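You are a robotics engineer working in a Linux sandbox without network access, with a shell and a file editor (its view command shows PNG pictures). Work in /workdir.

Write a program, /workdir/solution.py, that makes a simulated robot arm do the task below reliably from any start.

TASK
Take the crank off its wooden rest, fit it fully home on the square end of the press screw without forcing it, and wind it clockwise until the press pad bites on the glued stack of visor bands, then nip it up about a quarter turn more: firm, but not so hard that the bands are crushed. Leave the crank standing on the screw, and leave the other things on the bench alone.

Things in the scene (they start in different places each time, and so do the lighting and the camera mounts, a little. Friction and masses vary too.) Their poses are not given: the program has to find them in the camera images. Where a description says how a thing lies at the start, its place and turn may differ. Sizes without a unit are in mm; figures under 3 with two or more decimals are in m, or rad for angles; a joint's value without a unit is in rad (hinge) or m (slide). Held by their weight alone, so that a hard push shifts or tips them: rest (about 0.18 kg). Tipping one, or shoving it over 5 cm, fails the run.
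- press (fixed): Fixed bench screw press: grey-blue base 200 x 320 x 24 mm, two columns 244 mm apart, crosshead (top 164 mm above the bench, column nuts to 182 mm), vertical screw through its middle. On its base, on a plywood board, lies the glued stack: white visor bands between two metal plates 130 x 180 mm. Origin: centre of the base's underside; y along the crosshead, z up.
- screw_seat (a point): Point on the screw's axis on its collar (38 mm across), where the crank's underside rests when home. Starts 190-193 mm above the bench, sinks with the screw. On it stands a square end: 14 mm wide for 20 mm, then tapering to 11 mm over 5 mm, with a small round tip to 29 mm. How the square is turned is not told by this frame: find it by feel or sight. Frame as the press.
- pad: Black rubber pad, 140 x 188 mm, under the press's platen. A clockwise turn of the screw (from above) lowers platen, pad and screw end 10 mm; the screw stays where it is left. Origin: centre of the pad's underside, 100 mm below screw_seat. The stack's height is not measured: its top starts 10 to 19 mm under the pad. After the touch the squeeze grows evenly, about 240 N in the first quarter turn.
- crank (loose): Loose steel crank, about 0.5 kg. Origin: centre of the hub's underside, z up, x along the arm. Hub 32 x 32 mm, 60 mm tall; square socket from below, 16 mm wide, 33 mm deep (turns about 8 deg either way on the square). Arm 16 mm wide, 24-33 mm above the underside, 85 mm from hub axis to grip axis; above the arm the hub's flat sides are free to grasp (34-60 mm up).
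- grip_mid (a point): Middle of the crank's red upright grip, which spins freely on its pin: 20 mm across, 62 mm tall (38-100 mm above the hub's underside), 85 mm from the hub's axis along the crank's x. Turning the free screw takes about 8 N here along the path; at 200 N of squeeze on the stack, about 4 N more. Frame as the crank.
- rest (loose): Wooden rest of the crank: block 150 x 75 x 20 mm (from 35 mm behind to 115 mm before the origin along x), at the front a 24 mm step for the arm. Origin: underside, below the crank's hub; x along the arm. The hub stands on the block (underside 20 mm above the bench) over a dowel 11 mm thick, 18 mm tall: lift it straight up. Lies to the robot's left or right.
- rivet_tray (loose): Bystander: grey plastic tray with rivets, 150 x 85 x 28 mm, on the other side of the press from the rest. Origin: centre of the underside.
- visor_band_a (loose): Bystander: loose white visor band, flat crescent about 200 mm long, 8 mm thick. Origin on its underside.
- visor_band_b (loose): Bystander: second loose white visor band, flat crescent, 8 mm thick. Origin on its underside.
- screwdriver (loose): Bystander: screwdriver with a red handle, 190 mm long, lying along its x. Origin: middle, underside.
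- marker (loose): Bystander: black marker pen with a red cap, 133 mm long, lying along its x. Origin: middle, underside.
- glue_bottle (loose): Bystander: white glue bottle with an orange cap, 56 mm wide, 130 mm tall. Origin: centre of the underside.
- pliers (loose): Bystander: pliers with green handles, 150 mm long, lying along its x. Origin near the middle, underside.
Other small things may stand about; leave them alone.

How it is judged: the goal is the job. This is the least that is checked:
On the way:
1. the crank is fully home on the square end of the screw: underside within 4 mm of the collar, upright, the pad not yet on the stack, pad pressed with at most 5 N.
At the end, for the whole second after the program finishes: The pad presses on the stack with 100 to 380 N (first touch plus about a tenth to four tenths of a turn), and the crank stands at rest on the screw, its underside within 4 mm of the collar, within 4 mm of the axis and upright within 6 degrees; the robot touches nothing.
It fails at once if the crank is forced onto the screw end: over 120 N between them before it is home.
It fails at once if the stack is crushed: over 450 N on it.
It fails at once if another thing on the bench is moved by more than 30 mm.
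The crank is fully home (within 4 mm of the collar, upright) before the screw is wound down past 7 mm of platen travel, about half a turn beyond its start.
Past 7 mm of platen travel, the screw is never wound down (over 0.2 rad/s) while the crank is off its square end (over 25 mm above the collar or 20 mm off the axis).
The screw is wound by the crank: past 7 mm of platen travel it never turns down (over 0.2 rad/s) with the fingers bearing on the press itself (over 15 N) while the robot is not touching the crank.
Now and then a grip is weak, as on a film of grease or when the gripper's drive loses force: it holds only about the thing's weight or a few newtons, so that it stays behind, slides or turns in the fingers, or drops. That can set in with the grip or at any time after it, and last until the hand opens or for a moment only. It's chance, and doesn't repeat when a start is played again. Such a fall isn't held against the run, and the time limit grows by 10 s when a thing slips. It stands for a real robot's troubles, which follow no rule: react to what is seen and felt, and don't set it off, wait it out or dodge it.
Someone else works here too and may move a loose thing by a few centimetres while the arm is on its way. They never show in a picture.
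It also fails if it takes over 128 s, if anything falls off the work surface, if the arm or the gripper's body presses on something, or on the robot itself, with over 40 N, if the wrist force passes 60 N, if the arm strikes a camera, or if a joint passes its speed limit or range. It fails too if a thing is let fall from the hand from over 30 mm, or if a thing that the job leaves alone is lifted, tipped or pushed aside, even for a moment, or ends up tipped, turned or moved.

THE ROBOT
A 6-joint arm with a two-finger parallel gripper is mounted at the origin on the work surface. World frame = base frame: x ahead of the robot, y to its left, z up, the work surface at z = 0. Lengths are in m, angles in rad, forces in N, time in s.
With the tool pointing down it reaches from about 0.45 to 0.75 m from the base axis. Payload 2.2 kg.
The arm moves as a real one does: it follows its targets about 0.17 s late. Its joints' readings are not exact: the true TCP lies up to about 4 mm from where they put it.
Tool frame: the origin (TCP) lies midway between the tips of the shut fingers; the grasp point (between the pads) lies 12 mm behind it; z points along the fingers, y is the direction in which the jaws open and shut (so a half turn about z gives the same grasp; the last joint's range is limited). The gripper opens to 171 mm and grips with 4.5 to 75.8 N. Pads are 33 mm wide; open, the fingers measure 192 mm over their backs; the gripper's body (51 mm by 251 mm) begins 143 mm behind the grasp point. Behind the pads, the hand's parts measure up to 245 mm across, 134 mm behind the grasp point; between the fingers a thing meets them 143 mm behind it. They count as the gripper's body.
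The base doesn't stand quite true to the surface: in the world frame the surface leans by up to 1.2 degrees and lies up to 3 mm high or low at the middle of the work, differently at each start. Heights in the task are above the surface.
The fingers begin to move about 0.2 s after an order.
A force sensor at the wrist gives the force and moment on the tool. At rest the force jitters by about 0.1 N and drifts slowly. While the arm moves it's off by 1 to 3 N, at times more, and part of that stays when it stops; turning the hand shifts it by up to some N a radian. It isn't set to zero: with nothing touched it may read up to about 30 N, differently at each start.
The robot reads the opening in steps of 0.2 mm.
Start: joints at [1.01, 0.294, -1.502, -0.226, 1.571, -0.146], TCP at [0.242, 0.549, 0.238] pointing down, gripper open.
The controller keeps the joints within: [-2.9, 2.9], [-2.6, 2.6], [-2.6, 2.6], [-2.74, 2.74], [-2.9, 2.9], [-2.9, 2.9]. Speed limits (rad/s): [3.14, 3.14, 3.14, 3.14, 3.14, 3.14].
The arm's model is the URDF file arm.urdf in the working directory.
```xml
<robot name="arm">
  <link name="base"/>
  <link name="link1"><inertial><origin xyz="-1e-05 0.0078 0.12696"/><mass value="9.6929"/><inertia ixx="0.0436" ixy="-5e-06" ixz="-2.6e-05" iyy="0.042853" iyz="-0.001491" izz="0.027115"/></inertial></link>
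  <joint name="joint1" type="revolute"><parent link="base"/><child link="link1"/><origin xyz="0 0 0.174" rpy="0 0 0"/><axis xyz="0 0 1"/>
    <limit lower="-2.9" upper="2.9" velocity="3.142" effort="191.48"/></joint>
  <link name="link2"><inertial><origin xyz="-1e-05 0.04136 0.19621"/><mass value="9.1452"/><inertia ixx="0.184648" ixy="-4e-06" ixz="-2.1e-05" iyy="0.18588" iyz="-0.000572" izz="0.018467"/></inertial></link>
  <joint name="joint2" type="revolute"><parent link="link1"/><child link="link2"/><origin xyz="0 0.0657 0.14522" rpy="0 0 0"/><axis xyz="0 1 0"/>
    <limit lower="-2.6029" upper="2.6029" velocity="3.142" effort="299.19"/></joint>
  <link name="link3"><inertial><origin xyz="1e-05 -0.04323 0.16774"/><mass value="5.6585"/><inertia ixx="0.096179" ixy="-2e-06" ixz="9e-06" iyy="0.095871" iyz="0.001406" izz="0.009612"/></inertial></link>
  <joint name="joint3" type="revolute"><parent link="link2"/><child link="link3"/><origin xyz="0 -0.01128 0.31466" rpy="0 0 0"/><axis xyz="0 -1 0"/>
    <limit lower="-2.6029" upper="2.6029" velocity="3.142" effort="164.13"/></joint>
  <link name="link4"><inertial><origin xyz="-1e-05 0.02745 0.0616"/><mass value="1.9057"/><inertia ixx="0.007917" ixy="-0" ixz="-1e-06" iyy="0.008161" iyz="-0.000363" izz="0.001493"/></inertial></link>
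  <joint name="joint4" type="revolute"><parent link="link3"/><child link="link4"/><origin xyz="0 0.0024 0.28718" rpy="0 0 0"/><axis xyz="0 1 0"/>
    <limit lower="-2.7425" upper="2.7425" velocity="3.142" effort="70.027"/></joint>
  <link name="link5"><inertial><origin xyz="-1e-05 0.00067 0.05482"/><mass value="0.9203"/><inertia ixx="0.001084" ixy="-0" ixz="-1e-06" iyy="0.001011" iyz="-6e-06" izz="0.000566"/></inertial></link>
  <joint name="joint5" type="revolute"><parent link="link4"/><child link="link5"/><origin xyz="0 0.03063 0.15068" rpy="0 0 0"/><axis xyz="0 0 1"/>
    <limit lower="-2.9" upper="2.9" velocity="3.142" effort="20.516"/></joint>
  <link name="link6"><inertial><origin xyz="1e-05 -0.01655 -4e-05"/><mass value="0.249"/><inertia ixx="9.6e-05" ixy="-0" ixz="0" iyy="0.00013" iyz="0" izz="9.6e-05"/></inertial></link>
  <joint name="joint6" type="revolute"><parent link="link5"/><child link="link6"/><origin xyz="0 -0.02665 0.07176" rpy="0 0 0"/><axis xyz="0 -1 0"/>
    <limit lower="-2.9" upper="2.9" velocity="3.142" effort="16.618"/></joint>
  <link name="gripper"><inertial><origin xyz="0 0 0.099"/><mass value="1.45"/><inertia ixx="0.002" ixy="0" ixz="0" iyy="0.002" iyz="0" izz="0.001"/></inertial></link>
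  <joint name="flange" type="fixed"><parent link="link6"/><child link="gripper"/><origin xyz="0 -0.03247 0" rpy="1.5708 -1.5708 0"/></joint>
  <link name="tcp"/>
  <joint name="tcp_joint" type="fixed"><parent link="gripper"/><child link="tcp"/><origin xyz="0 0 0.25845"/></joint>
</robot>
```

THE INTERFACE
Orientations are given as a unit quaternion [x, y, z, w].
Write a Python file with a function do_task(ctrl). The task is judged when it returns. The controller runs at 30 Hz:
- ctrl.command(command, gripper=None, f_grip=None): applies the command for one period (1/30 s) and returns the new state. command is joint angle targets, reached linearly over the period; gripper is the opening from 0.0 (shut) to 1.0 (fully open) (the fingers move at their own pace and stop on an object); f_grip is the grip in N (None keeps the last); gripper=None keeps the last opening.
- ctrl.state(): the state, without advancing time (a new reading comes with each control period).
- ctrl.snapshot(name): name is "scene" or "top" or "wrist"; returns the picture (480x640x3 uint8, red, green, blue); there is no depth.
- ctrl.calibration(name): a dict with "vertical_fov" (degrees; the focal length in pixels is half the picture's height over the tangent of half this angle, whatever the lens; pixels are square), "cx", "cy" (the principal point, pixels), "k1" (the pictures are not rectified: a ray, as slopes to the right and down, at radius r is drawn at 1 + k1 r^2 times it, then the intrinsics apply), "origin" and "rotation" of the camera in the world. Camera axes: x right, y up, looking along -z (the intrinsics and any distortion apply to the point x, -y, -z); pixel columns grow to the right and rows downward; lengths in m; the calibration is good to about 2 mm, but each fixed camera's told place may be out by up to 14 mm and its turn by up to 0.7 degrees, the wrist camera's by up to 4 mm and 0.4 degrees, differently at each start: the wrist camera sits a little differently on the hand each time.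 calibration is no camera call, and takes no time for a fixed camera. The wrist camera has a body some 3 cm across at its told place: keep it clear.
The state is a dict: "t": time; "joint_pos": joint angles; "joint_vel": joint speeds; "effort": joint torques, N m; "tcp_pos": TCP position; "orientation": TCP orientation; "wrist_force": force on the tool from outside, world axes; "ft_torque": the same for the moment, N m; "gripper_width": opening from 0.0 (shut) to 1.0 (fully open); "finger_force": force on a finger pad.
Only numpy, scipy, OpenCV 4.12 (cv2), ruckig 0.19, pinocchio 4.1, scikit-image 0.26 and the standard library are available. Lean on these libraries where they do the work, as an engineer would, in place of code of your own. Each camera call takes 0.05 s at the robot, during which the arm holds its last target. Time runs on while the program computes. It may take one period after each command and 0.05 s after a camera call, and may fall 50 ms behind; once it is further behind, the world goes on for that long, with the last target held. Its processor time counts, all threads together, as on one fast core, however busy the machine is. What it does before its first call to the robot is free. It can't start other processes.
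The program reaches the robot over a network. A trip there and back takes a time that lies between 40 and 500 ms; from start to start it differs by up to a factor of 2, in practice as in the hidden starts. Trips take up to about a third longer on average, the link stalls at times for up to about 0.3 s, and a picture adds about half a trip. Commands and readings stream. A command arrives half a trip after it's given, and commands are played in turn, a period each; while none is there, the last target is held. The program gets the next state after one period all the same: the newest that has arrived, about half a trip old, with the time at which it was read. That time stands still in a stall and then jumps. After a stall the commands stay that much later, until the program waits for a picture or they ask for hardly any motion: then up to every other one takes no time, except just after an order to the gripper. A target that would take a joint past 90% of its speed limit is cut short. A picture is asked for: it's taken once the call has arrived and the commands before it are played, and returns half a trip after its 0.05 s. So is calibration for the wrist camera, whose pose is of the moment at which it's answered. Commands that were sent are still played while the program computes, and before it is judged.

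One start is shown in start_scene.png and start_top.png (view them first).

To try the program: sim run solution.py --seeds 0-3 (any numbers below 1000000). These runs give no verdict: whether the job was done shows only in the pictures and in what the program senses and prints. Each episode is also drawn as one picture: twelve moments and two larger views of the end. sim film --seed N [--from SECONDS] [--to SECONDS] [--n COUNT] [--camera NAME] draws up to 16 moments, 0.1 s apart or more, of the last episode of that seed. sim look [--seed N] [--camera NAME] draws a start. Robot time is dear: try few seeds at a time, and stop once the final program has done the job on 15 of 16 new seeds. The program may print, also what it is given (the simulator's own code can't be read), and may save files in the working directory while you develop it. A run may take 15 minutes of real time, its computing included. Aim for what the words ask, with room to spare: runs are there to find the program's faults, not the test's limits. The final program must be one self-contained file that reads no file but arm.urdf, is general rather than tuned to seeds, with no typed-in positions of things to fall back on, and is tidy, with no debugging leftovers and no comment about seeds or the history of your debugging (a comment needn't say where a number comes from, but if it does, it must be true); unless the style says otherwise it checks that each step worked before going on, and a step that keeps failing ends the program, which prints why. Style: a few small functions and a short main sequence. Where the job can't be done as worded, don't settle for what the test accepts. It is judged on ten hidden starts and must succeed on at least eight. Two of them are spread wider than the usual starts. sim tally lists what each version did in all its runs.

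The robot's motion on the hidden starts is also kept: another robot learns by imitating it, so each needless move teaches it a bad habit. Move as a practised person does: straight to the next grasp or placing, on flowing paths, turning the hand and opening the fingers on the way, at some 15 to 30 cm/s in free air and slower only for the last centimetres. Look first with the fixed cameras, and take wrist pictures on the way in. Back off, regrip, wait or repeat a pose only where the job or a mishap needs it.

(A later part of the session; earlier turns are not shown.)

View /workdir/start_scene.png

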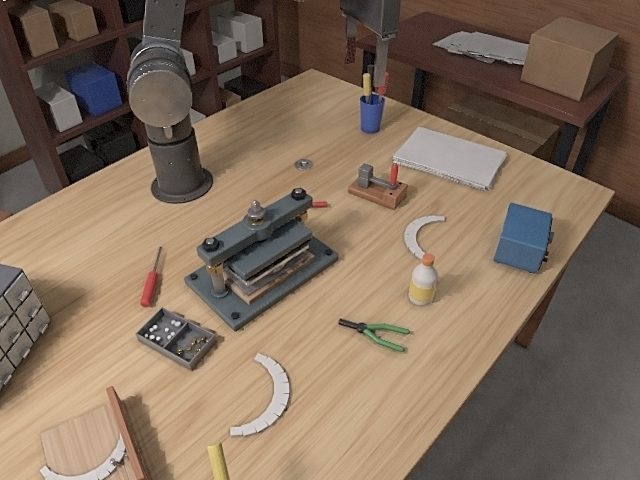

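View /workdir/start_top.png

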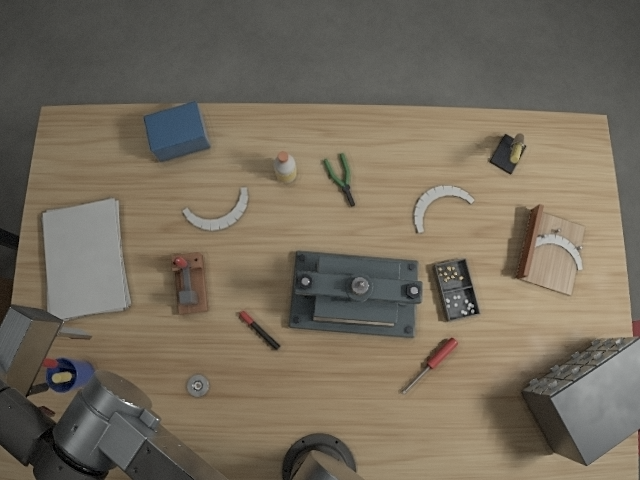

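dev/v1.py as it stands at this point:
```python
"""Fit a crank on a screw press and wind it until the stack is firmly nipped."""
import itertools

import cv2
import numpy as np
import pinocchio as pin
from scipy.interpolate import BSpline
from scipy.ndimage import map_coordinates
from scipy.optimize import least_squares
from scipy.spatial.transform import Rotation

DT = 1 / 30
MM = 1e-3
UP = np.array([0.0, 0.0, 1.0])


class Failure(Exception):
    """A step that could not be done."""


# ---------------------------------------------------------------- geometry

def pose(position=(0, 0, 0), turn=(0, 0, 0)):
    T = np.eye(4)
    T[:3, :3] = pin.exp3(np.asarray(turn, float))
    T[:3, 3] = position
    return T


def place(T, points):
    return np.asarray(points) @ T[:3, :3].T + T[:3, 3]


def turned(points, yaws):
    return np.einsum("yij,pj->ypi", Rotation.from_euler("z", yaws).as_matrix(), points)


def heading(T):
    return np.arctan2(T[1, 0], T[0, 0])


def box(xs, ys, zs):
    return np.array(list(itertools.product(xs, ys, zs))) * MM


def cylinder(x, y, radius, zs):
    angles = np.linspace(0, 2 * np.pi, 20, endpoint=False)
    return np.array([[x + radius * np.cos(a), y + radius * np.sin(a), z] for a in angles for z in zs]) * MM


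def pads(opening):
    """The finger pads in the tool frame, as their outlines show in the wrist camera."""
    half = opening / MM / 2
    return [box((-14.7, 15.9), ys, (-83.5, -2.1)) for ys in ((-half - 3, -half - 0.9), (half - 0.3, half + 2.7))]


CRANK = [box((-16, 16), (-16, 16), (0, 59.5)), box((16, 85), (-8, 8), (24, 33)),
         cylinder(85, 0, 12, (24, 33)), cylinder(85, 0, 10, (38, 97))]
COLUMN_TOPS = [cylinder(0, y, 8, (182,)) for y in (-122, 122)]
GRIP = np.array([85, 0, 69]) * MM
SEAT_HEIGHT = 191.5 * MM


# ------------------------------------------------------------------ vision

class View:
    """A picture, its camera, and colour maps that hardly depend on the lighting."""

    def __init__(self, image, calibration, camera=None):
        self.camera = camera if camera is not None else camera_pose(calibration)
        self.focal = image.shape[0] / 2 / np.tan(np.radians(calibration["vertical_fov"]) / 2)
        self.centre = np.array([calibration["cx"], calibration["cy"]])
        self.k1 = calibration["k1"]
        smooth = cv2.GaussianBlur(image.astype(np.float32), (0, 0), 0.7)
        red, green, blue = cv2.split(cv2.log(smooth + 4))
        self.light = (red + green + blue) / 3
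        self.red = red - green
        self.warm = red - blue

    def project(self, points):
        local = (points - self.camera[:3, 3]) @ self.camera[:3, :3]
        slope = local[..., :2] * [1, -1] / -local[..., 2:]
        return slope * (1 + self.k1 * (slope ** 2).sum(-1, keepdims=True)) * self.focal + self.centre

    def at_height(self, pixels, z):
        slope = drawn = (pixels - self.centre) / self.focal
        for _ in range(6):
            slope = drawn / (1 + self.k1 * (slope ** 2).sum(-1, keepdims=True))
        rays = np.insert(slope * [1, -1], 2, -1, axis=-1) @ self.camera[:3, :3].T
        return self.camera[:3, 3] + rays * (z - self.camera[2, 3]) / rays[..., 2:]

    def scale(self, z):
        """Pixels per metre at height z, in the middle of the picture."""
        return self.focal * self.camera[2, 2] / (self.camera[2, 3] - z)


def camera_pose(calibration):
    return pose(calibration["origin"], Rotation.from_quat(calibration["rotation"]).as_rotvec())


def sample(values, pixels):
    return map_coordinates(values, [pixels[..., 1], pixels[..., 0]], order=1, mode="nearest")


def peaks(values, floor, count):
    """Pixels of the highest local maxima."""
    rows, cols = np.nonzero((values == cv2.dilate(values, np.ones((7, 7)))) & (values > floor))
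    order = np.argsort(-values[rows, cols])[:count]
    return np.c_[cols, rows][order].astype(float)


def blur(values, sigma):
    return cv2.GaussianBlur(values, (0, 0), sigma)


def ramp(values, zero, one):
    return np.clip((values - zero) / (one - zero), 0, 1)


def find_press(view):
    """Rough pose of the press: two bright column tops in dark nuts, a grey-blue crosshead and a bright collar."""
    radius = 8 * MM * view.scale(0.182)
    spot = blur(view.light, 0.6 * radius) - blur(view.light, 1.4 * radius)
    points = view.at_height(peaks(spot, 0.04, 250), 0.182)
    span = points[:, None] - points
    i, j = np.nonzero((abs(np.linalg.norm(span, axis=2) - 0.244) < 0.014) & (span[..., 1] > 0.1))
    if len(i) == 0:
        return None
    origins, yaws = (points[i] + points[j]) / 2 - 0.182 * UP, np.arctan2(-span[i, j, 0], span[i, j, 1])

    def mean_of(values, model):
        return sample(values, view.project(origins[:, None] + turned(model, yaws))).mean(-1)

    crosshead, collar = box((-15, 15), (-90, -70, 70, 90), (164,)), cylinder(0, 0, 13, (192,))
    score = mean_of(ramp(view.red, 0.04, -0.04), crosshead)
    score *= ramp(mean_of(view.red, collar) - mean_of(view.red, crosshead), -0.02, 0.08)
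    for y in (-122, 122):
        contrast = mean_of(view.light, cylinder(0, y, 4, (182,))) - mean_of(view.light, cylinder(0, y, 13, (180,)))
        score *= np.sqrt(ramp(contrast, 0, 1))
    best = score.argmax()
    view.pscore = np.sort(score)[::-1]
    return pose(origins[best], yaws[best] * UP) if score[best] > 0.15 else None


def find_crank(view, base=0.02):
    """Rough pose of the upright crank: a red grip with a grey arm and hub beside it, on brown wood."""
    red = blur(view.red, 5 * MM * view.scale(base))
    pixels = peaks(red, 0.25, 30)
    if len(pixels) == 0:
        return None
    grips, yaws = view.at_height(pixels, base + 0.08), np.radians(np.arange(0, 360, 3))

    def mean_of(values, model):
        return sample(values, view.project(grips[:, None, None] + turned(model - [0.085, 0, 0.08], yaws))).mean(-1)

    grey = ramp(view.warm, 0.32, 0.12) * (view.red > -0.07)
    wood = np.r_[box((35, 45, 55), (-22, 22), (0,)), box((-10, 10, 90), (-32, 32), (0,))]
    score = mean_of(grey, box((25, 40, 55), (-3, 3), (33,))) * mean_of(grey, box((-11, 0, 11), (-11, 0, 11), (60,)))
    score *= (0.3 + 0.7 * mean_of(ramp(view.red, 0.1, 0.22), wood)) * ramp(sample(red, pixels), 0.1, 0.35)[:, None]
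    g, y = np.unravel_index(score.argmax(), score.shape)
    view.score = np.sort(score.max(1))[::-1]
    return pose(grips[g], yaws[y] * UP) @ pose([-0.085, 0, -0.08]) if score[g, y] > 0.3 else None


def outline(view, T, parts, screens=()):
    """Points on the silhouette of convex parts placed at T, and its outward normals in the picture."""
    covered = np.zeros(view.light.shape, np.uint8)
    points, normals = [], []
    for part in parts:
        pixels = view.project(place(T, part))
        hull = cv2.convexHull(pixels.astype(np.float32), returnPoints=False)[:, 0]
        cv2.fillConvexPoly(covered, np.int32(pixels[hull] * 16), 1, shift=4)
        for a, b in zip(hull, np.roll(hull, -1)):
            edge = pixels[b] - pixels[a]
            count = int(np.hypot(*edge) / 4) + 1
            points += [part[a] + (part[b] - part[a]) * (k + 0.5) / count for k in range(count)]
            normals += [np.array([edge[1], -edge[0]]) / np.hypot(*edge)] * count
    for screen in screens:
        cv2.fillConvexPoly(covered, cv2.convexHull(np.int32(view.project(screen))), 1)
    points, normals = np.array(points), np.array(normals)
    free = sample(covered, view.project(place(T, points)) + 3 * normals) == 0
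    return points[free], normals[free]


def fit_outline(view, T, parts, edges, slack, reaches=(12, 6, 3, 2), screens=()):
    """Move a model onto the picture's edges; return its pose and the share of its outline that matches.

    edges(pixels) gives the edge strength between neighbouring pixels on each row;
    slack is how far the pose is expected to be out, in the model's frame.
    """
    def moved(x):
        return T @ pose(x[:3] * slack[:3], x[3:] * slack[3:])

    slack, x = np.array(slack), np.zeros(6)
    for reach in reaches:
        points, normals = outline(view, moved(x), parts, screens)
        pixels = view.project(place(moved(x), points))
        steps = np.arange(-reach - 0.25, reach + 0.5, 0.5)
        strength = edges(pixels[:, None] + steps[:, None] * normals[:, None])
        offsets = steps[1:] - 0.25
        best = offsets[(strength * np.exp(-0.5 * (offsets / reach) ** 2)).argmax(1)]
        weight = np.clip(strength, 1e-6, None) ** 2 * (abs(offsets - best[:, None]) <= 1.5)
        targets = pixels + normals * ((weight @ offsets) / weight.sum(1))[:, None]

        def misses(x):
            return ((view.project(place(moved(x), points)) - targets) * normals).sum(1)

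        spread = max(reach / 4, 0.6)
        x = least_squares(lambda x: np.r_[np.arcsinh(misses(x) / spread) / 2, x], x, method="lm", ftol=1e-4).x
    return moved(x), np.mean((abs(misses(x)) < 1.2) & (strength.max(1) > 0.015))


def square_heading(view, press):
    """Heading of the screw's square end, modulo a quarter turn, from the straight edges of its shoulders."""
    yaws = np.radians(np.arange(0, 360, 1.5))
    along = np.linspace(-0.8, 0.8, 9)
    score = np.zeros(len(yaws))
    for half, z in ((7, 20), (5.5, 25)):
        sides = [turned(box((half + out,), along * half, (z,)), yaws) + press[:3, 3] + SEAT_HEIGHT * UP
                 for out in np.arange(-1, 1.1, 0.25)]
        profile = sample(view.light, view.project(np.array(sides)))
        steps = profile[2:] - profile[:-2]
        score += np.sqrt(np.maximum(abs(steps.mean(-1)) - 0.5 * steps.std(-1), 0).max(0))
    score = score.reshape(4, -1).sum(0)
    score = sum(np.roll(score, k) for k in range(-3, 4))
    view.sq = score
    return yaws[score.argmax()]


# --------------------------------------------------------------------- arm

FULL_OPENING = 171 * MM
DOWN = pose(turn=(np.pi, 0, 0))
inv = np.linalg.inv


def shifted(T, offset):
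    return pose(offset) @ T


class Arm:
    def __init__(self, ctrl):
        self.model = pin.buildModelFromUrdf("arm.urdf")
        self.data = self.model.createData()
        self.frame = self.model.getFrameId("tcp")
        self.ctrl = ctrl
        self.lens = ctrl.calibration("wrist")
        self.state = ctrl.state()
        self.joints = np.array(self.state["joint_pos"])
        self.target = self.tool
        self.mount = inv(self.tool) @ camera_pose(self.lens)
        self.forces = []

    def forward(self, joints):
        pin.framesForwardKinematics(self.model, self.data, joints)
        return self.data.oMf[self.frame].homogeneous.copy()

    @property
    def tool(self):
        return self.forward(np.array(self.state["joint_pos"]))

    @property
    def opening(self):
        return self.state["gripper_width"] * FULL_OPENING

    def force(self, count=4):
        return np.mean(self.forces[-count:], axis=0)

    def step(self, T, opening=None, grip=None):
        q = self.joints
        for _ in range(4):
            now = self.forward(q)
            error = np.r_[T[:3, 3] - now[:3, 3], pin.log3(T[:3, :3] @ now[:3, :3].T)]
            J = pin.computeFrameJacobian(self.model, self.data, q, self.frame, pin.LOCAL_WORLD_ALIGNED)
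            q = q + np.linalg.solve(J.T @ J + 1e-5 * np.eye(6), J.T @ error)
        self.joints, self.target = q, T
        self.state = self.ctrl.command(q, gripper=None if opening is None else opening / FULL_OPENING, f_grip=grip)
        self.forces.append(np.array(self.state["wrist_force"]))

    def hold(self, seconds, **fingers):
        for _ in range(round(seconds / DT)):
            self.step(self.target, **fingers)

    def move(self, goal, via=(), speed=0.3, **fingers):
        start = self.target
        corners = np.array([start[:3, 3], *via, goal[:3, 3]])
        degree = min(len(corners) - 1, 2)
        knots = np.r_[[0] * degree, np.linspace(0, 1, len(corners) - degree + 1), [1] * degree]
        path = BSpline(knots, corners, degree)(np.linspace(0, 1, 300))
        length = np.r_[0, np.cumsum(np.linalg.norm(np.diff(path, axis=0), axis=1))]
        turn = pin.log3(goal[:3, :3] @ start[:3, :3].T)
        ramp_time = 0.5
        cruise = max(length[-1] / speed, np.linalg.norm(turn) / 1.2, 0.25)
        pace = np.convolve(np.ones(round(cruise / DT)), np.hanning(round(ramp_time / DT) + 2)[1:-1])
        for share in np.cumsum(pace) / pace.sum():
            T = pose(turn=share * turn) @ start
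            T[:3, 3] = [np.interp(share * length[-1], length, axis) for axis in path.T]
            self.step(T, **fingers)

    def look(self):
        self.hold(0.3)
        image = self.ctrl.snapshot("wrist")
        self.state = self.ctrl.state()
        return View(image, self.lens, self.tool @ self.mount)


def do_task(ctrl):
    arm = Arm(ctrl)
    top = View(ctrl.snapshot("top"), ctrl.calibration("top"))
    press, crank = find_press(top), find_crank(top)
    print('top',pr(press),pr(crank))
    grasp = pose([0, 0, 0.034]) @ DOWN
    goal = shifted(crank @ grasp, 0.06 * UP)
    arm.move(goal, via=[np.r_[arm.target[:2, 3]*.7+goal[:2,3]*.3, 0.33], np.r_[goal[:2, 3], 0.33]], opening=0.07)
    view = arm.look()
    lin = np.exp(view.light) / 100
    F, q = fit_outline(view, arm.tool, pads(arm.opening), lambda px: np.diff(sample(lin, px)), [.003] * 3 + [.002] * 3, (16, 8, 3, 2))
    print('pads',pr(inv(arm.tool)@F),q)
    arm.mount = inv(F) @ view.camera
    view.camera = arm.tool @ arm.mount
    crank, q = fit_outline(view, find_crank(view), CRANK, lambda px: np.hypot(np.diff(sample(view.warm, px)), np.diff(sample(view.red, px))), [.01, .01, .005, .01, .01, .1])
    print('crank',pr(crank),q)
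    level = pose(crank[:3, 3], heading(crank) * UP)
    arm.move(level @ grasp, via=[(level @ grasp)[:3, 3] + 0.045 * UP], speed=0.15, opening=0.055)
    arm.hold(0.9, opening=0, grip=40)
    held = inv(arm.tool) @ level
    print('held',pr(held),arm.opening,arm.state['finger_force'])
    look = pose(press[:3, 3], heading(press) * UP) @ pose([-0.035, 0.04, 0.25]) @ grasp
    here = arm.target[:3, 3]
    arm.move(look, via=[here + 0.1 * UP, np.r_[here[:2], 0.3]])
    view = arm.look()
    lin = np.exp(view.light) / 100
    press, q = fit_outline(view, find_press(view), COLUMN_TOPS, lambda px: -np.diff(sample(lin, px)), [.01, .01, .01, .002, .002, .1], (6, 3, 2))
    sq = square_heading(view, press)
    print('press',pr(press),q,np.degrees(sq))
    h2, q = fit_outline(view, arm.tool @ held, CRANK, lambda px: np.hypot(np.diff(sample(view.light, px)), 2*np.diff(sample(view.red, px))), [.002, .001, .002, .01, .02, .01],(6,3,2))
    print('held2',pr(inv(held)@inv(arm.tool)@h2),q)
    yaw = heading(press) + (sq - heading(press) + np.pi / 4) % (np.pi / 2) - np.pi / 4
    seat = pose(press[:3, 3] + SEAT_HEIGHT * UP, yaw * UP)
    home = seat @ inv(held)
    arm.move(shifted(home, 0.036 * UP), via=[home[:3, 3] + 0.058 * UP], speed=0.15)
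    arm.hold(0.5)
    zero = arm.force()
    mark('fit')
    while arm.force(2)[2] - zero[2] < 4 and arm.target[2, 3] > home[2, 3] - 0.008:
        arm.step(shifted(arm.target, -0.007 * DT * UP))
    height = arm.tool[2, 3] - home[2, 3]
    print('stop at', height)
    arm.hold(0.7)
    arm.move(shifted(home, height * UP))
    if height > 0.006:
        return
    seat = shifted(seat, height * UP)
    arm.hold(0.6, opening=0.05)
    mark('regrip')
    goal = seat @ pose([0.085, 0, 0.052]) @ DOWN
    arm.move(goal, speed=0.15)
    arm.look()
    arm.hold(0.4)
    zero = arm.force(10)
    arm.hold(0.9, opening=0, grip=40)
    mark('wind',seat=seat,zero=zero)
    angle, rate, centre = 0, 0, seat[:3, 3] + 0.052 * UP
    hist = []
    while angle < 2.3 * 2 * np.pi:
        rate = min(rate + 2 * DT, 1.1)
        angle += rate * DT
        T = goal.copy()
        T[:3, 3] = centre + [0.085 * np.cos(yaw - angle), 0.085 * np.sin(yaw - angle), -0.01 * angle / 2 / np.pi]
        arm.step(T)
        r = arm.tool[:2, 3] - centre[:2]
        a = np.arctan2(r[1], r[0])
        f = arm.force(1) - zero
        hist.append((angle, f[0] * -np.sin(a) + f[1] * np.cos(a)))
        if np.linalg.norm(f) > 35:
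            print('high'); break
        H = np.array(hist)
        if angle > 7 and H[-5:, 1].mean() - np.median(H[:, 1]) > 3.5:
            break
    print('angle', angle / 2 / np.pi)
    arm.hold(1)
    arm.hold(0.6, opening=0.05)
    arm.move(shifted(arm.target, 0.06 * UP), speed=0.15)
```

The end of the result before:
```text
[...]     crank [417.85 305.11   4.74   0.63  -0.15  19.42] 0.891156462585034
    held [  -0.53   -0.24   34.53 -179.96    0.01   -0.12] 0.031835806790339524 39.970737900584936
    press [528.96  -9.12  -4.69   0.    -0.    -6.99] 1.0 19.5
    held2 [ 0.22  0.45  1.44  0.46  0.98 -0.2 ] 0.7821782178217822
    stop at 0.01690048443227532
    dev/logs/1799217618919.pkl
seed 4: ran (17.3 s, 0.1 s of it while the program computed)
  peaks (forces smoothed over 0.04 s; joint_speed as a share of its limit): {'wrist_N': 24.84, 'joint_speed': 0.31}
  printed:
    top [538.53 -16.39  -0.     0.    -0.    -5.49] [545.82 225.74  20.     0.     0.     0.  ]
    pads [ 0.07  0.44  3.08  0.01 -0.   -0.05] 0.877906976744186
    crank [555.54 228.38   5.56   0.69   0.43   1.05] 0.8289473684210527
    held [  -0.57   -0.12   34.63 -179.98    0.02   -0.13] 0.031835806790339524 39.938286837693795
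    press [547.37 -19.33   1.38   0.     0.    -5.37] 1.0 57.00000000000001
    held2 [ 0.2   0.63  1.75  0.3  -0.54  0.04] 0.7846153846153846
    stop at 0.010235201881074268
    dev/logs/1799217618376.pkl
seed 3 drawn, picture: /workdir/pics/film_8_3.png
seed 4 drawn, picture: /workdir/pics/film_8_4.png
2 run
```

```bash
cd /workdir; cat > dev/t5.py <<'E'
import sys,pickle,glob,time;sys.path.insert(0,'dev')
from v1 import *
rows=[]
for fn in sorted(glob.glob('dev/logs/*.pkl')):
    d=pickle.load(open(fn,'rb'));sh=[s for s in d['shots'] if s[0]=='wrist']
    rows.append(np.hstack([cv2.resize(np.clip(s[1][40:440,170:420,::-1]*1.3,0,255).astype(np.uint8),None,fx=2,fy=2,interpolation=cv2.INTER_CUBIC) for s in sh[:2]]))
cv2.imwrite('z.png',np.hstack(rows))
E
python dev/t5.py
```

View /workdir/z.png

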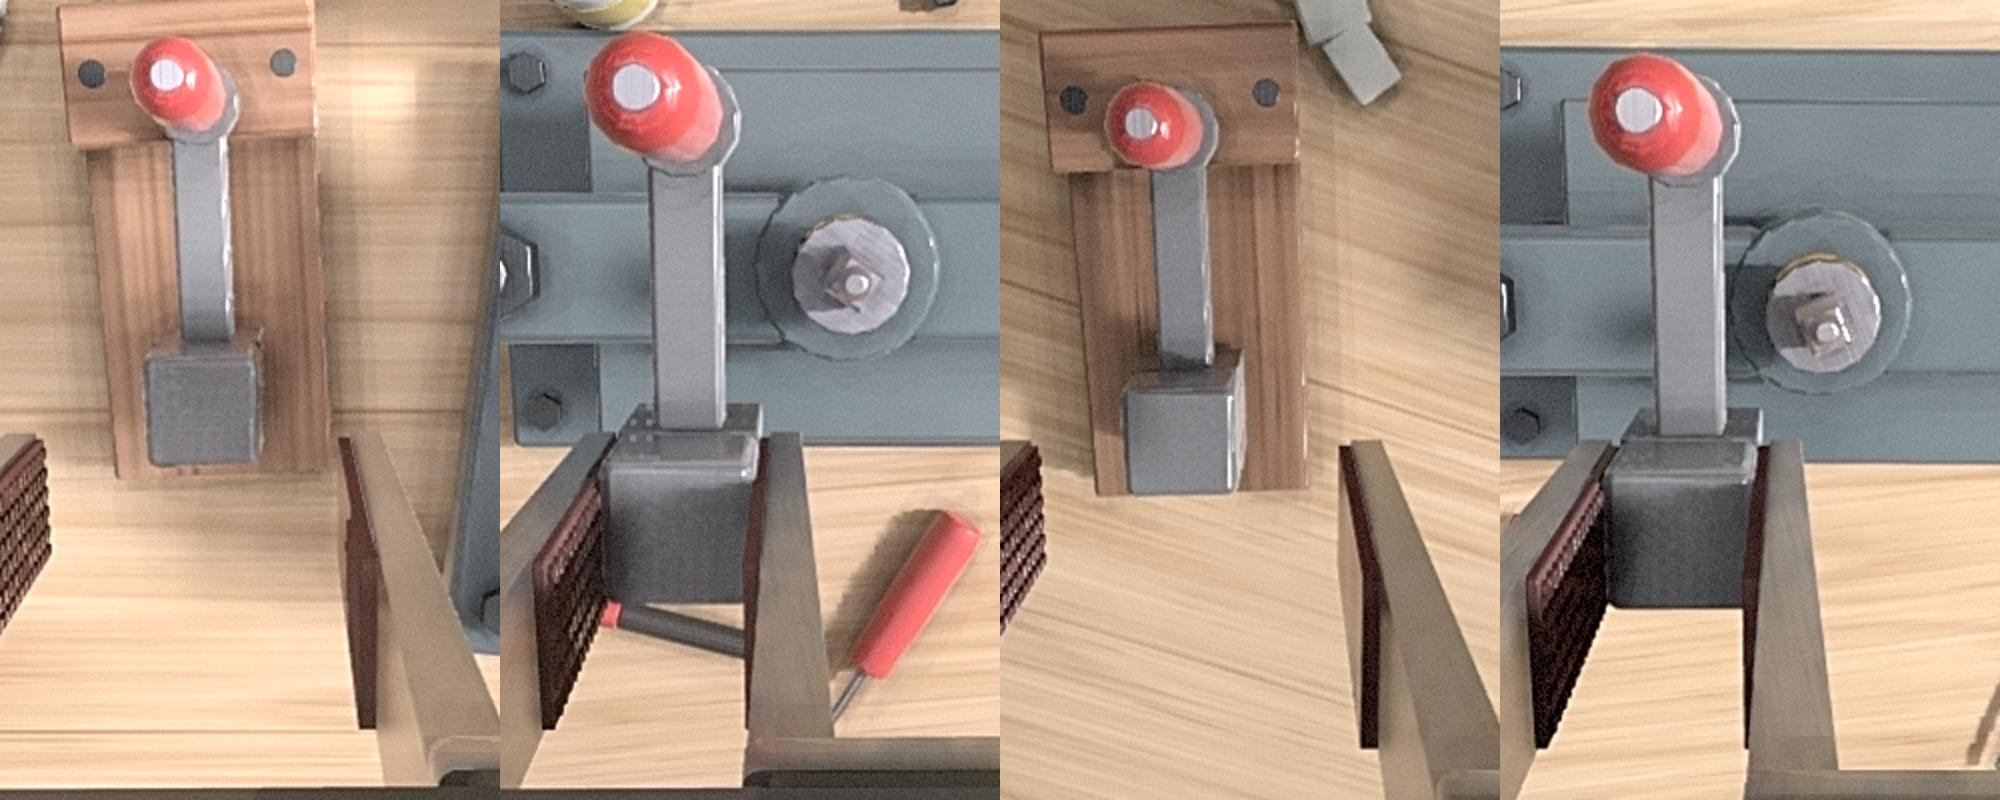

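```bash
cd /workdir; python - <<'E'
s=open('dev/v1.py').read()
s=s[:s.index("    level = pose(crank[:3, 3]")]+'''    level = pose(crank[:3, 3] + 0.012*UP, heading(crank) * UP)
    for off,yaw in (([0,0,.04],0),([-.08,0,.08],0),([-.04,.09,.08],0),([-.04,-.1,.08],0),([0.04,-.02,.08],1.57),([0.04,.0,.08],-1.57)):
        arm.move(level @ pose(off,yaw*UP) @ grasp);arm.hold(.4);arm.look()
'''
open('dev/try2.py','w').write(s+open('dev/hook.py').read())
E
sim run dev/try2.py --seeds 5-5; python - <<'E'
import pickle,glob,cv2,numpy as np
d=pickle.load(open(sorted(glob.glob('dev/logs/*.pkl'))[-1],'rb'));ims=[s[1][...,::-1] for s in d['shots'] if s[0]=='wrist'][1:]
cv2.imwrite('z.png',np.vstack([np.hstack(ims[:3]),np.hstack(ims[3:])]))
E
```

View /workdir/z.png

```text
seed 5: ran (19.7 s, 0.06 s of it while the program computed)
  peaks (forces smoothed over 0.04 s; joint_speed as a share of its limit): {'wrist_N': 2.23, 'joint_speed': 0.39}
  printed:
    top [631.98   4.94  -0.     0.    -0.    -5.85] [410.42 358.61  20.     0.     0.     6.  ]
    pads [ 2.29  1.37  1.72 -0.04  0.01  0.11] 0.9005847953216374
    crank [410.39 358.35  14.29   1.     0.14  10.64] 0.8791946308724832
    dev/logs/1799217669721.pkl
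seed 5 drawn, picture: /workdir/pics/film_9_5.png
1 run
```

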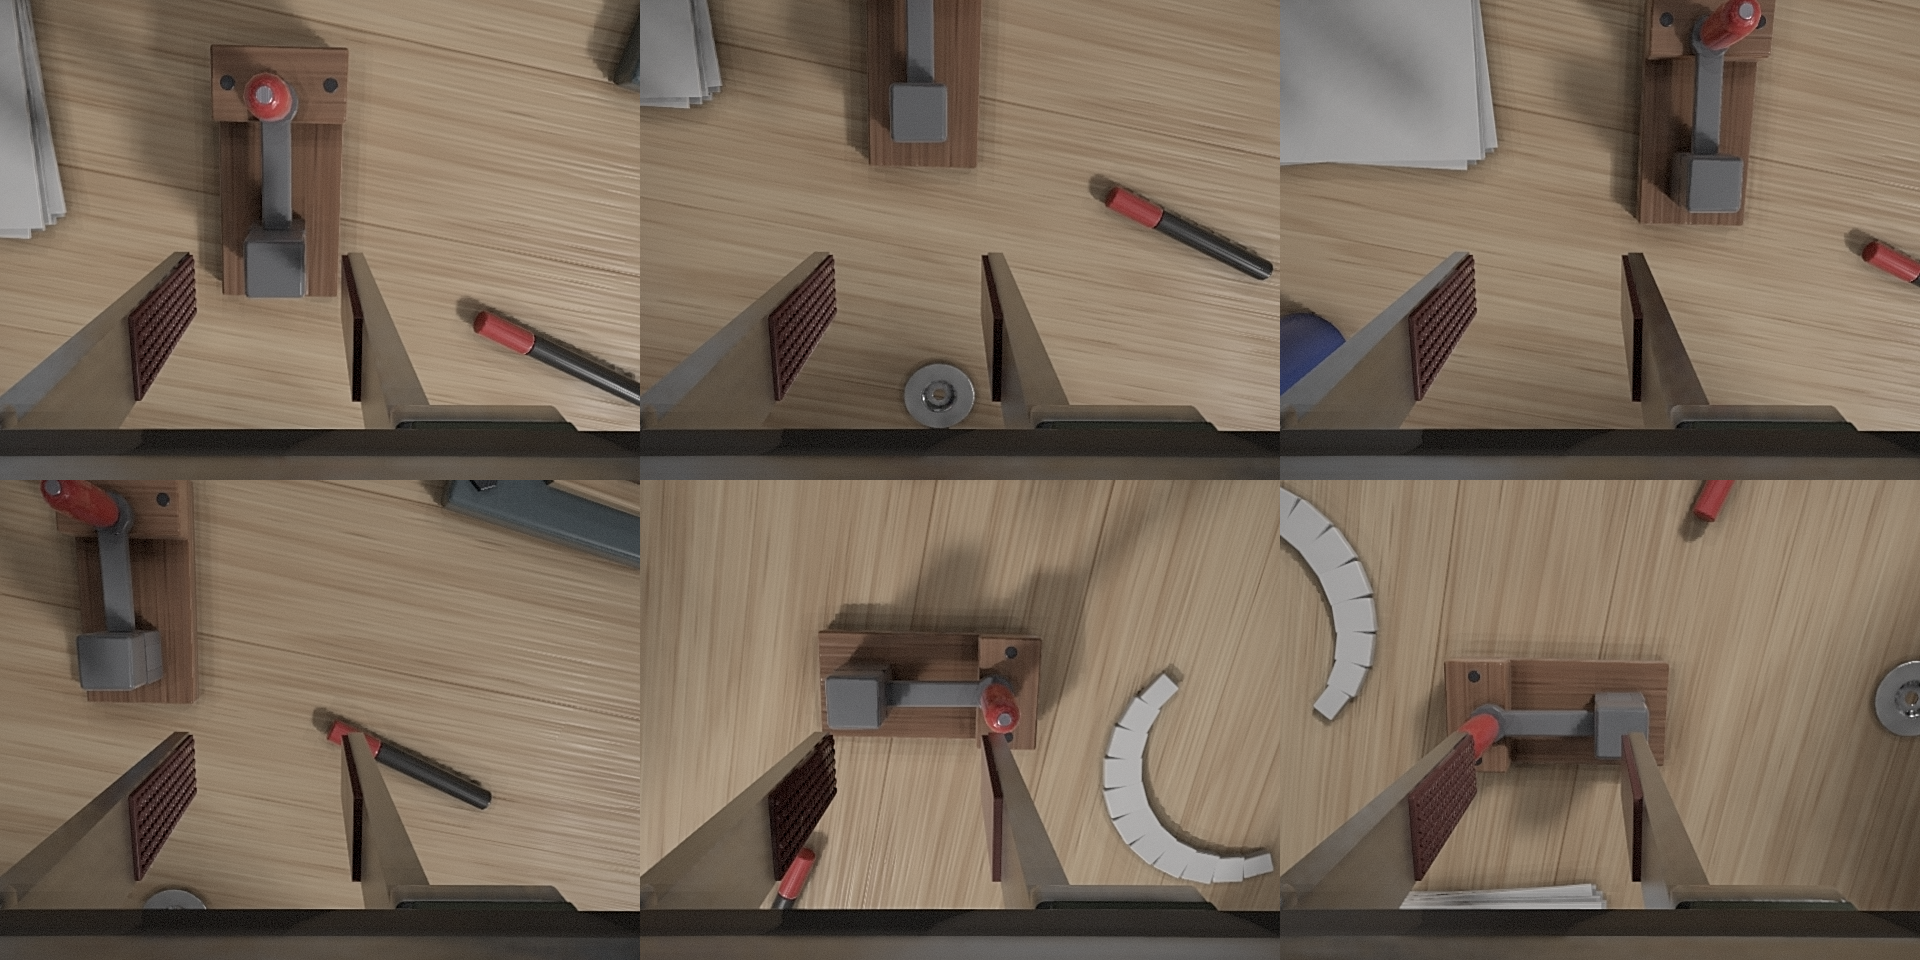

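```bash
cd /workdir; cat > dev/util.py <<'E'
import sys,pickle,glob,time;sys.path.insert(0,'dev');sys.path.insert(0,'.')
import numpy as np,cv2,pinocchio as pin
np.set_printoptions(precision=2,suppress=True,linewidth=200)
def pr(T):return None if T is None else np.r_[T[:3,3]*1e3,np.degrees(pin.log3(T[:3,:3]))]
m=pin.buildModelFromUrdf('arm.urdf');dd=m.createData();fid=m.getFrameId('tcp')
def fk(q):
    pin.framesForwardKinematics(m,dd,np.array(q));return dd.oMf[fid].homogeneous.copy()
def logs():return sorted(glob.glob('dev/logs/*.pkl'))
def load(f):return pickle.load(open(f,'rb'))
def plot(series,size=(1600,420),title='',marks=()):
    W,H=size;im=np.full((H,W,3),255,np.uint8)
    xs=np.concatenate([s[0] for s in series]);ys=np.concatenate([s[1] for s in series])
    x0,x1,y0,y1=xs.min(),xs.max(),ys.min(),ys.max();y1+=1e-9
    X=lambda x:50+(x-x0)/(x1-x0)*(W-60);Y=lambda y:H-20-(y-y0)/(y1-y0)*(H-40)
    def ticks(a,b):
        st=10**np.floor(np.log10((b-a)/6));st*=[k for k in(1,2,5,10) if (b-a)/(st*k)<=14][0];return np.arange(np.ceil(a/st)*st,b,st)
    for t in ticks(y0,y1):cv2.line(im,(50,int(Y(t))),(W,int(Y(t))),(225,)*3);cv2.putText(im,'%.3g'%round(t,6),(2,int(Y(t))+4),0,.4,(0,0,0))
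    for t in ticks(x0,x1):cv2.line(im,(int(X(t)),0),(int(X(t)),H-20),(225,)*3);cv2.putText(im,'%.3g'%round(t,6),(int(X(t))-8,H-5),0,.4,(0,0,0))
    for t in marks:cv2.line(im,(int(X(t)),0),(int(X(t)),H-20),(255,0,255))
    for s,c in zip(series,[(0,0,220),(0,150,0),(220,0,0),(0,0,0),(0,140,255),(200,0,200),(150,150,0)]*3):
        cv2.polylines(im,[np.int32(np.c_[X(s[0]),Y(s[1])]*16)],False,c,1,cv2.LINE_AA,4)
    cv2.putText(im,title,(60,15),0,.5,(0,0,0));return im
E
cat > dev/t6.py <<'E'
from util import *
from v1 import *
d=load(logs()[-1]);cal=d['cal']['wrist'];M=inv(fk(d['steps'][0][3]['joint_pos']))@camera_pose(cal);print(pr(M),cal)
Vs=[]
for i,(n,im,s,_) in enumerate([s for s in d['shots'] if s[0]=='wrist']):
    T=fk(s['joint_pos']);V=View(im,cal,T@M);lin=np.exp(V.light)/100
    if i==0:
        F,q=fit_outline(V,T,pads(s['gripper_width']*.171),lambda px:np.diff(sample(lin,px)),[.003]*3+[.002]*3,(16,8,3,2));M=inv(F)@V.camera;V.camera=T@M
    V.T=T;V.w=s['gripper_width']*.171;Vs.append(V)
def model(g):
    w,b,aw,br,gr,gz,gr2,gz2,pz,prr,z0=g
    return [np.r_[box((-w,w),(-w,w),(z0,60-b)),box((b-w,w-b),(b-w,w-b),(60,))],box((16,85),(-aw,aw),(24,33)),cylinder(85,0,br,(24,33)),
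      np.r_[cylinder(85,0,gr,(50,gz)),cylinder(85,0,gr2,(gz2,))]],[cylinder(85,0,prr,(pz,))]
g0=np.array([16,1.5,8,12,10,88,6,98,101,4,0.]);sg=np.array([1,1,1,1,1,5,2,3,3,1,.1])
T0=pose([.4125,.358,.022],[0,0,np.radians(10.6)]);x=np.zeros(17)
def cur(x):return T0@pose(x[:3]*.01,x[3:6]*.02),model(g0+x[6:]*sg)
for reach in(8,5,3,2,2,2):
    obs=[];T,(parts,pin_)=cur(x)
    for V in Vs:
        scr=[place(V.T,box((-17,17),(s*V.w*500,s*(V.w*500+12)),(0,-120))) for s in(-1,1)]
        for j,P in enumerate((parts,pin_)):
            pts,nr=outline(V,T,P,scr);px=V.project(place(T,pts));ok=(px[:,1]>4)&(px[:,0]>4)
            pts,nr,px=pts[ok],nr[ok],px[ok]
            if len(pts)==0:continue
            allv=np.concatenate(P);A=[]
            ids=np.concatenate([[k]*len(p) for k,p in enumerate(P)])
            for p in pts:
                D=allv-p;nn=np.linalg.norm(D,axis=1);U=D/nn[:,None];G=U@U.T+10*(ids[:,None]!=ids);a,b=np.unravel_index(G.argmin(),G.shape)
                r=np.zeros(len(allv));r[a]=nn[b]/(nn[a]+nn[b]);r[b]=1-r[a];A.append(r)
            st=np.arange(-reach-.25,reach+.5,.5);pp=px[:,None]+st[:,None]*nr[:,None];of=st[1:]-.25
            S=np.hypot(np.diff(sample(V.warm,pp)),np.diff(sample(V.red,pp))) if j==0 else np.diff(sample(V.red,pp))
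            b=of[(S*np.exp(-.5*(of/reach)**2)).argmax(1)];W=np.clip(S,1e-6,None)**2*(abs(of-b[:,None])<=1.5)
            obs.append((V,j,np.array(A),nr,px+nr*((W@of)/W.sum(1))[:,None]))
    def res(x):
        T,mm=cur(x);r=[x]
        for V,j,A,nr,tg in obs:r.append(np.arcsinh(((V.project(place(T,A@np.concatenate(mm[j])))-tg)*nr).sum(1)/max(reach/4,.6))/(1 if j else 2))
        return np.concatenate(r)
    x=least_squares(res,x,method='lm').x;print(pr(cur(x)[0]),g0+x[6:]*sg)
T,mm=cur(x);ims=[]
for V,sh in zip(Vs,[s for s in d['shots'] if s[0]=='wrist']):
    big=cv2.resize(np.clip(sh[1][...,::-1]*1.4,0,255).astype(np.uint8),None,fx=3,fy=3,interpolation=cv2.INTER_CUBIC)
    for P in mm:
        for p in V.project(place(T,outline(V,T,P)[0])):cv2.circle(big,tuple(np.int32((p+.5)*3)),1,(0,255,0),-1)
    ims.append(big)
cv2.imwrite('z.png',np.hstack([ims[1][150:950,600:1050],ims[3][:800,1100:1550],ims[4][:800,100:550],ims[5][200:1000,500:1250]]))
E
python dev/t6.py
```

View /workdir/z.png

```text
[  77.52   23.94 -238.71  120.58  120.57   13.38] {'vertical_fov': 49.89920577075477, 'cx': 315.7408016873957, 'cy': 241.1473840943289, 'k1': 0.014349173784505127, 'origin': array([0.29, 0.61, 0.48]), 'rotation': array([-0.11,  0.02, -0.2 ,  0.97])}
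[412.15 358.15  24.05   0.6    0.24  10.66] [ 15.88   2.55   7.82  11.71   8.93  85.96   5.62  97.64 101.1    3.58  -0.  ]
[412.26 358.18  24.33   0.64   0.17  10.71] [ 15.94   2.97   7.82  11.98   8.85  84.37   5.07  97.76 100.65   3.64  -0.  ]
[412.35 358.17  24.68   0.63   0.13  10.71] [ 16.     3.5    7.78  12.16   8.79  83.72   4.68  98.01 100.24   3.65  -0.  ]
[412.44 358.17  24.91   0.59   0.09  10.66] [16.02  3.57  7.77 12.22  8.86 82.77  4.14 98.77 99.94  3.65  0.  ]
[412.48 358.19  24.93   0.59   0.07  10.65] [16.03  3.49  7.76 12.24  8.92 82.22  3.9  99.09 99.88  3.65  0.  ]
[412.49 358.19  24.93   0.59   0.06  10.65] [16.04  3.46  7.76 12.25  8.92 82.36  3.95 98.99 99.87  3.65  0.  ]
```

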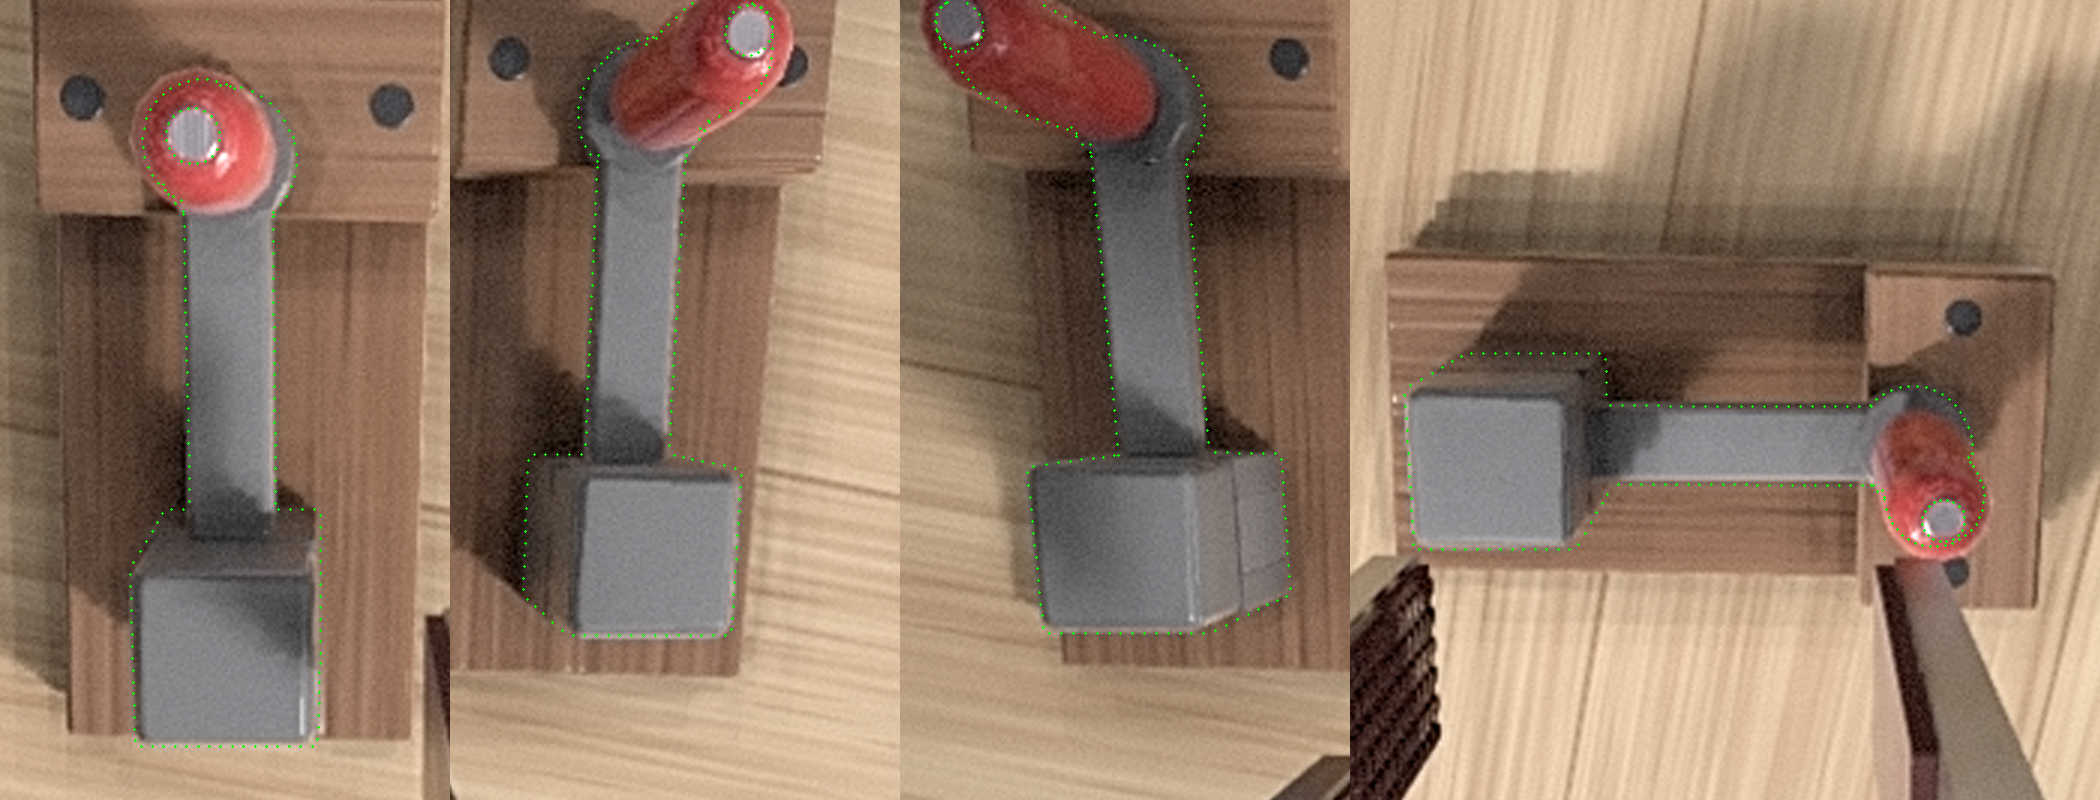

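```bash
cd /workdir; python - <<'E'
s=open('dev/v1.py').read()
a=s.index('CRANK =');b=s.index('COLUMN_TOPS =')
s=s[:a]+'''STEEL = [box((-16, 16), (-16, 16), (0, 57.5)), box((16, 85), (-7.8, 7.8), (24, 33)), cylinder(85, 0, 12.2, (24, 33))]
RED_GRIP = cylinder(85, 0, 11, (38, 96))
PIN_TOP = cylinder(85, 0, 3.7, (100.5,))
'''+s[b:]
a=s.index('def outline');b=s.index('def square_heading')
s=s[:a]+'''def outline(view, T, parts, screens=()):
    """Points on the silhouette of convex parts placed at T, and its outward normals in the picture."""
    covered = np.zeros(view.light.shape, np.uint8)
    points, normals = [], []
    for part in parts:
        pixels = view.project(place(T, part))
        hull = cv2.convexHull(pixels.astype(np.float32), returnPoints=False)[:, 0]
        for a, b in zip(hull, np.roll(hull, -1)):
            edge = pixels[b] - pixels[a]
            count = int(np.hypot(*edge) / 4) + 1
            points += [part[a] + (part[b] - part[a]) * (k + 0.5) / count for k in range(count)]
            normals += [np.array([edge[1], -edge[0]]) / np.hypot(*edge)] * count
    for part in [*parts, *screens]:
        cv2.fillConvexPoly(covered, cv2.convexHull(np.int32(view.project(place(T, part)) * 16)), 1, shift=4)
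    points, normals = np.array(points), np.array(normals)
    free = sample(covered, view.project(place(T, points)) + 3 * normals) == 0
    return points[free], normals[free]


def nearest_edges(view, T, reach, parts, strength_along, screens=()):
    """Outline points, their normals, and the pixels of the strongest edges within reach of them."""
    points, normals = outline(view, T, parts, screens)
    pixels = view.project(place(T, points))
    offsets = np.arange(-reach, reach + 0.1, 0.5)
    strength = strength_along(pixels[:, None] + np.r_[offsets - 0.25, reach + 0.25][:, None] * normals[:, None])
    best = offsets[(strength * np.exp(-0.5 * (offsets / reach) ** 2)).argmax(1)]
    weight = np.clip(strength, 1e-6, None) ** 2 * (abs(offsets - best[:, None]) <= 1.5)
    return points, normals, pixels + normals * (weight @ offsets / weight.sum(1))[:, None], strength.max(1) > 0.01


def fit_outlines(view, T, outlines, slack, reaches):
    """Move a model onto the picture's edges; return its pose and the share of its outline that matches.

    slack is how far the pose may well be out: three lengths and three angles in the model's frame.
    """
    def moved(x):
        return T @ pose(x[:3] * slack[:3], x[3:] * slack[3:])

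    def misses(x):
        return ((view.project(place(moved(x), points)) - targets) * normals).sum(1)

    x = np.zeros(6)
    for reach in reaches:
        found = [nearest_edges(view, moved(x), reach, *each) for each in outlines]
        points, normals, targets, clear = map(np.concatenate, zip(*found))
        spread = max(reach / 4, 0.6)
        x = least_squares(lambda x: np.r_[clear * np.arcsinh(misses(x) / spread) / 2, x], x, method="lm", ftol=1e-4).x
    return moved(x), np.mean(clear & (abs(misses(x)) < 1.2))


def fit_crank(view, T, slack, reaches, lw=0.3):
    def colour_change(pixels):
        return np.linalg.norm([w * np.diff(sample(m, pixels)) for m, w in ((view.red, 1), (view.warm, 1), (view.light, lw))], axis=0)

    outlines = [(STEEL, colour_change, [RED_GRIP]), ([PIN_TOP], lambda pixels: np.diff(sample(view.red, pixels)))]
    return fit_outlines(view, T, outlines, slack, reaches)


def fit_pads(view, T, opening):
    bright = np.exp(view.light - view.light.mean())
    return fit_outlines(view, T, [(pads(opening), lambda px: np.diff(sample(bright, px)))], [.003] * 3 + [.002] * 3, (16, 8, 3, 2))


def fit_press(view, T):
    bright = np.exp(view.light - view.light.mean())
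    return fit_outlines(view, T, [(COLUMN_TOPS, lambda px: -np.diff(sample(bright, px)))], [.01, .01, .01, .002, .002, .1], (6, 3, 2))


'''+s[b:]
open('dev/v1.py','w').write(s)
E
cat > dev/t7.py <<'E'
from util import *
from v1 import *
for lw in (0,.3,1):
 print('lw',lw)
 for fn in logs():
  d=load(fn);cal=d['cal']['wrist'];M=inv(fk(d['steps'][0][3]['joint_pos']))@camera_pose(cal)
  for i,(n,im,s,k) in enumerate([s for s in d['shots'] if s[0]=='wrist']):
    T=fk(s['joint_pos']);V=View(im,cal,T@M)
    if i==0:
        F,q=fit_pads(V,T,s['gripper_width']*.171);M=inv(F)@V.camera;V.camera=T@M
        C,q=fit_crank(V,find_crank(V),[.01,.01,.005,.01,.01,.1],(12,6,3,2),lw);print('first',pr(C),q)
    elif s['finger_force']>5:
        g=[st for _,_,_,st in d['steps'] if st['finger_force']>5][0];G=fk(g['joint_pos'])
        C2,q=fit_crank(V,T@inv(G)@C,[.003,.002,.005,.005,.01,.01],(12,6,3,2),lw);print(' hand',pr(G@inv(T)@C2),q)
    else:
        C2,q=fit_crank(V,C,[.01,.01,.005,.01,.01,.1],(6,3,2),lw);print('     ',pr(C2),q)
E
python dev/t7.py
```

```text
lw 0
first [558.07 226.55  16.4   -0.4    0.83   1.73] 0.8013698630136986
 hand [558.28 228.01  18.11  -0.62   1.51   0.82] 0.8142076502732241
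first [419.45 304.64  10.25  -0.29  -0.58  19.5 ] 0.9432624113475178
 hand [419.66 305.28   9.08  -0.64   0.33  19.31] 0.7722222222222223
first [411.62 357.96  20.39   0.33   0.3   10.52] 0.875
      [412.37 357.95  21.54   0.55   0.34  11.01] 0.8783783783783784
      [411.61 358.26  21.45   0.32   0.5   10.14] 0.8414634146341463
      [411.47 358.21  24.55   0.38   0.49  10.16] 0.8389261744966443
      [412.83 358.44  24.14   1.06   0.23  11.23] 0.9671052631578947
      [411.95 358.41  24.02   0.6    0.4   10.63] 0.9357142857142857
      [412.39 358.56  22.53  -0.    -0.12  10.72] 0.8181818181818182
lw 0.3
first [557.89 226.65  16.33  -0.43   0.94   1.65] 0.8275862068965517
 hand [558.38 227.98  19.17  -0.45   1.38   0.91] 0.8633879781420765
first [419.41 304.6   10.73  -0.24  -0.58  19.51] 0.9645390070921985
 hand [419.54 305.24  10.2   -0.57   0.39  19.28] 0.8895027624309392
first [411.62 357.96  20.66   0.35   0.29  10.51] 0.9236111111111112
      [412.25 357.91  21.63   0.59   0.41  11.05] 0.8581081081081081
      [411.68 358.27  21.36   0.34   0.43  10.12] 0.8414634146341463
      [411.45 358.22  24.5    0.38   0.51  10.14] 0.9194630872483222
      [412.79 358.44  24.03   1.05   0.24  11.26] 0.9607843137254902
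      [411.69 358.4   23.86   0.62   0.58  10.56] 0.9640287769784173
      [412.44 358.65  21.85  -0.04  -0.25  10.74] 0.8251748251748252
lw 1
first [557.48 226.81  17.34  -0.36   1.14   1.56] 0.8881118881118881
 hand [558.55 227.96  19.77  -0.38   1.28   0.93] 0.8695652173913043
first [419.2  304.65  11.86  -0.22  -0.53  19.38] 0.9574468085106383
 hand [419.72 305.26  10.88  -0.46   0.3   19.35] 0.8397790055248618
first [411.53 357.97  20.97   0.36   0.33  10.47] 0.9513888888888888
      [412.11 357.66  21.72   0.65   0.52  11.26] 0.8657718120805369
      [411.54 358.27  20.55   0.52   0.54  10.12] 0.852760736196319
      [411.58 358.28  24.61   0.45   0.4   10.27] 0.8986486486486487
      [412.76 358.44  24.48   0.97   0.24  11.04] 0.9536423841059603
      [411.29 358.38  23.35   0.68   0.85  10.51] 0.935251798561151
      [411.89 359.6   16.92   0.57  -0.42  10.8 ] 0.7985611510791367
```

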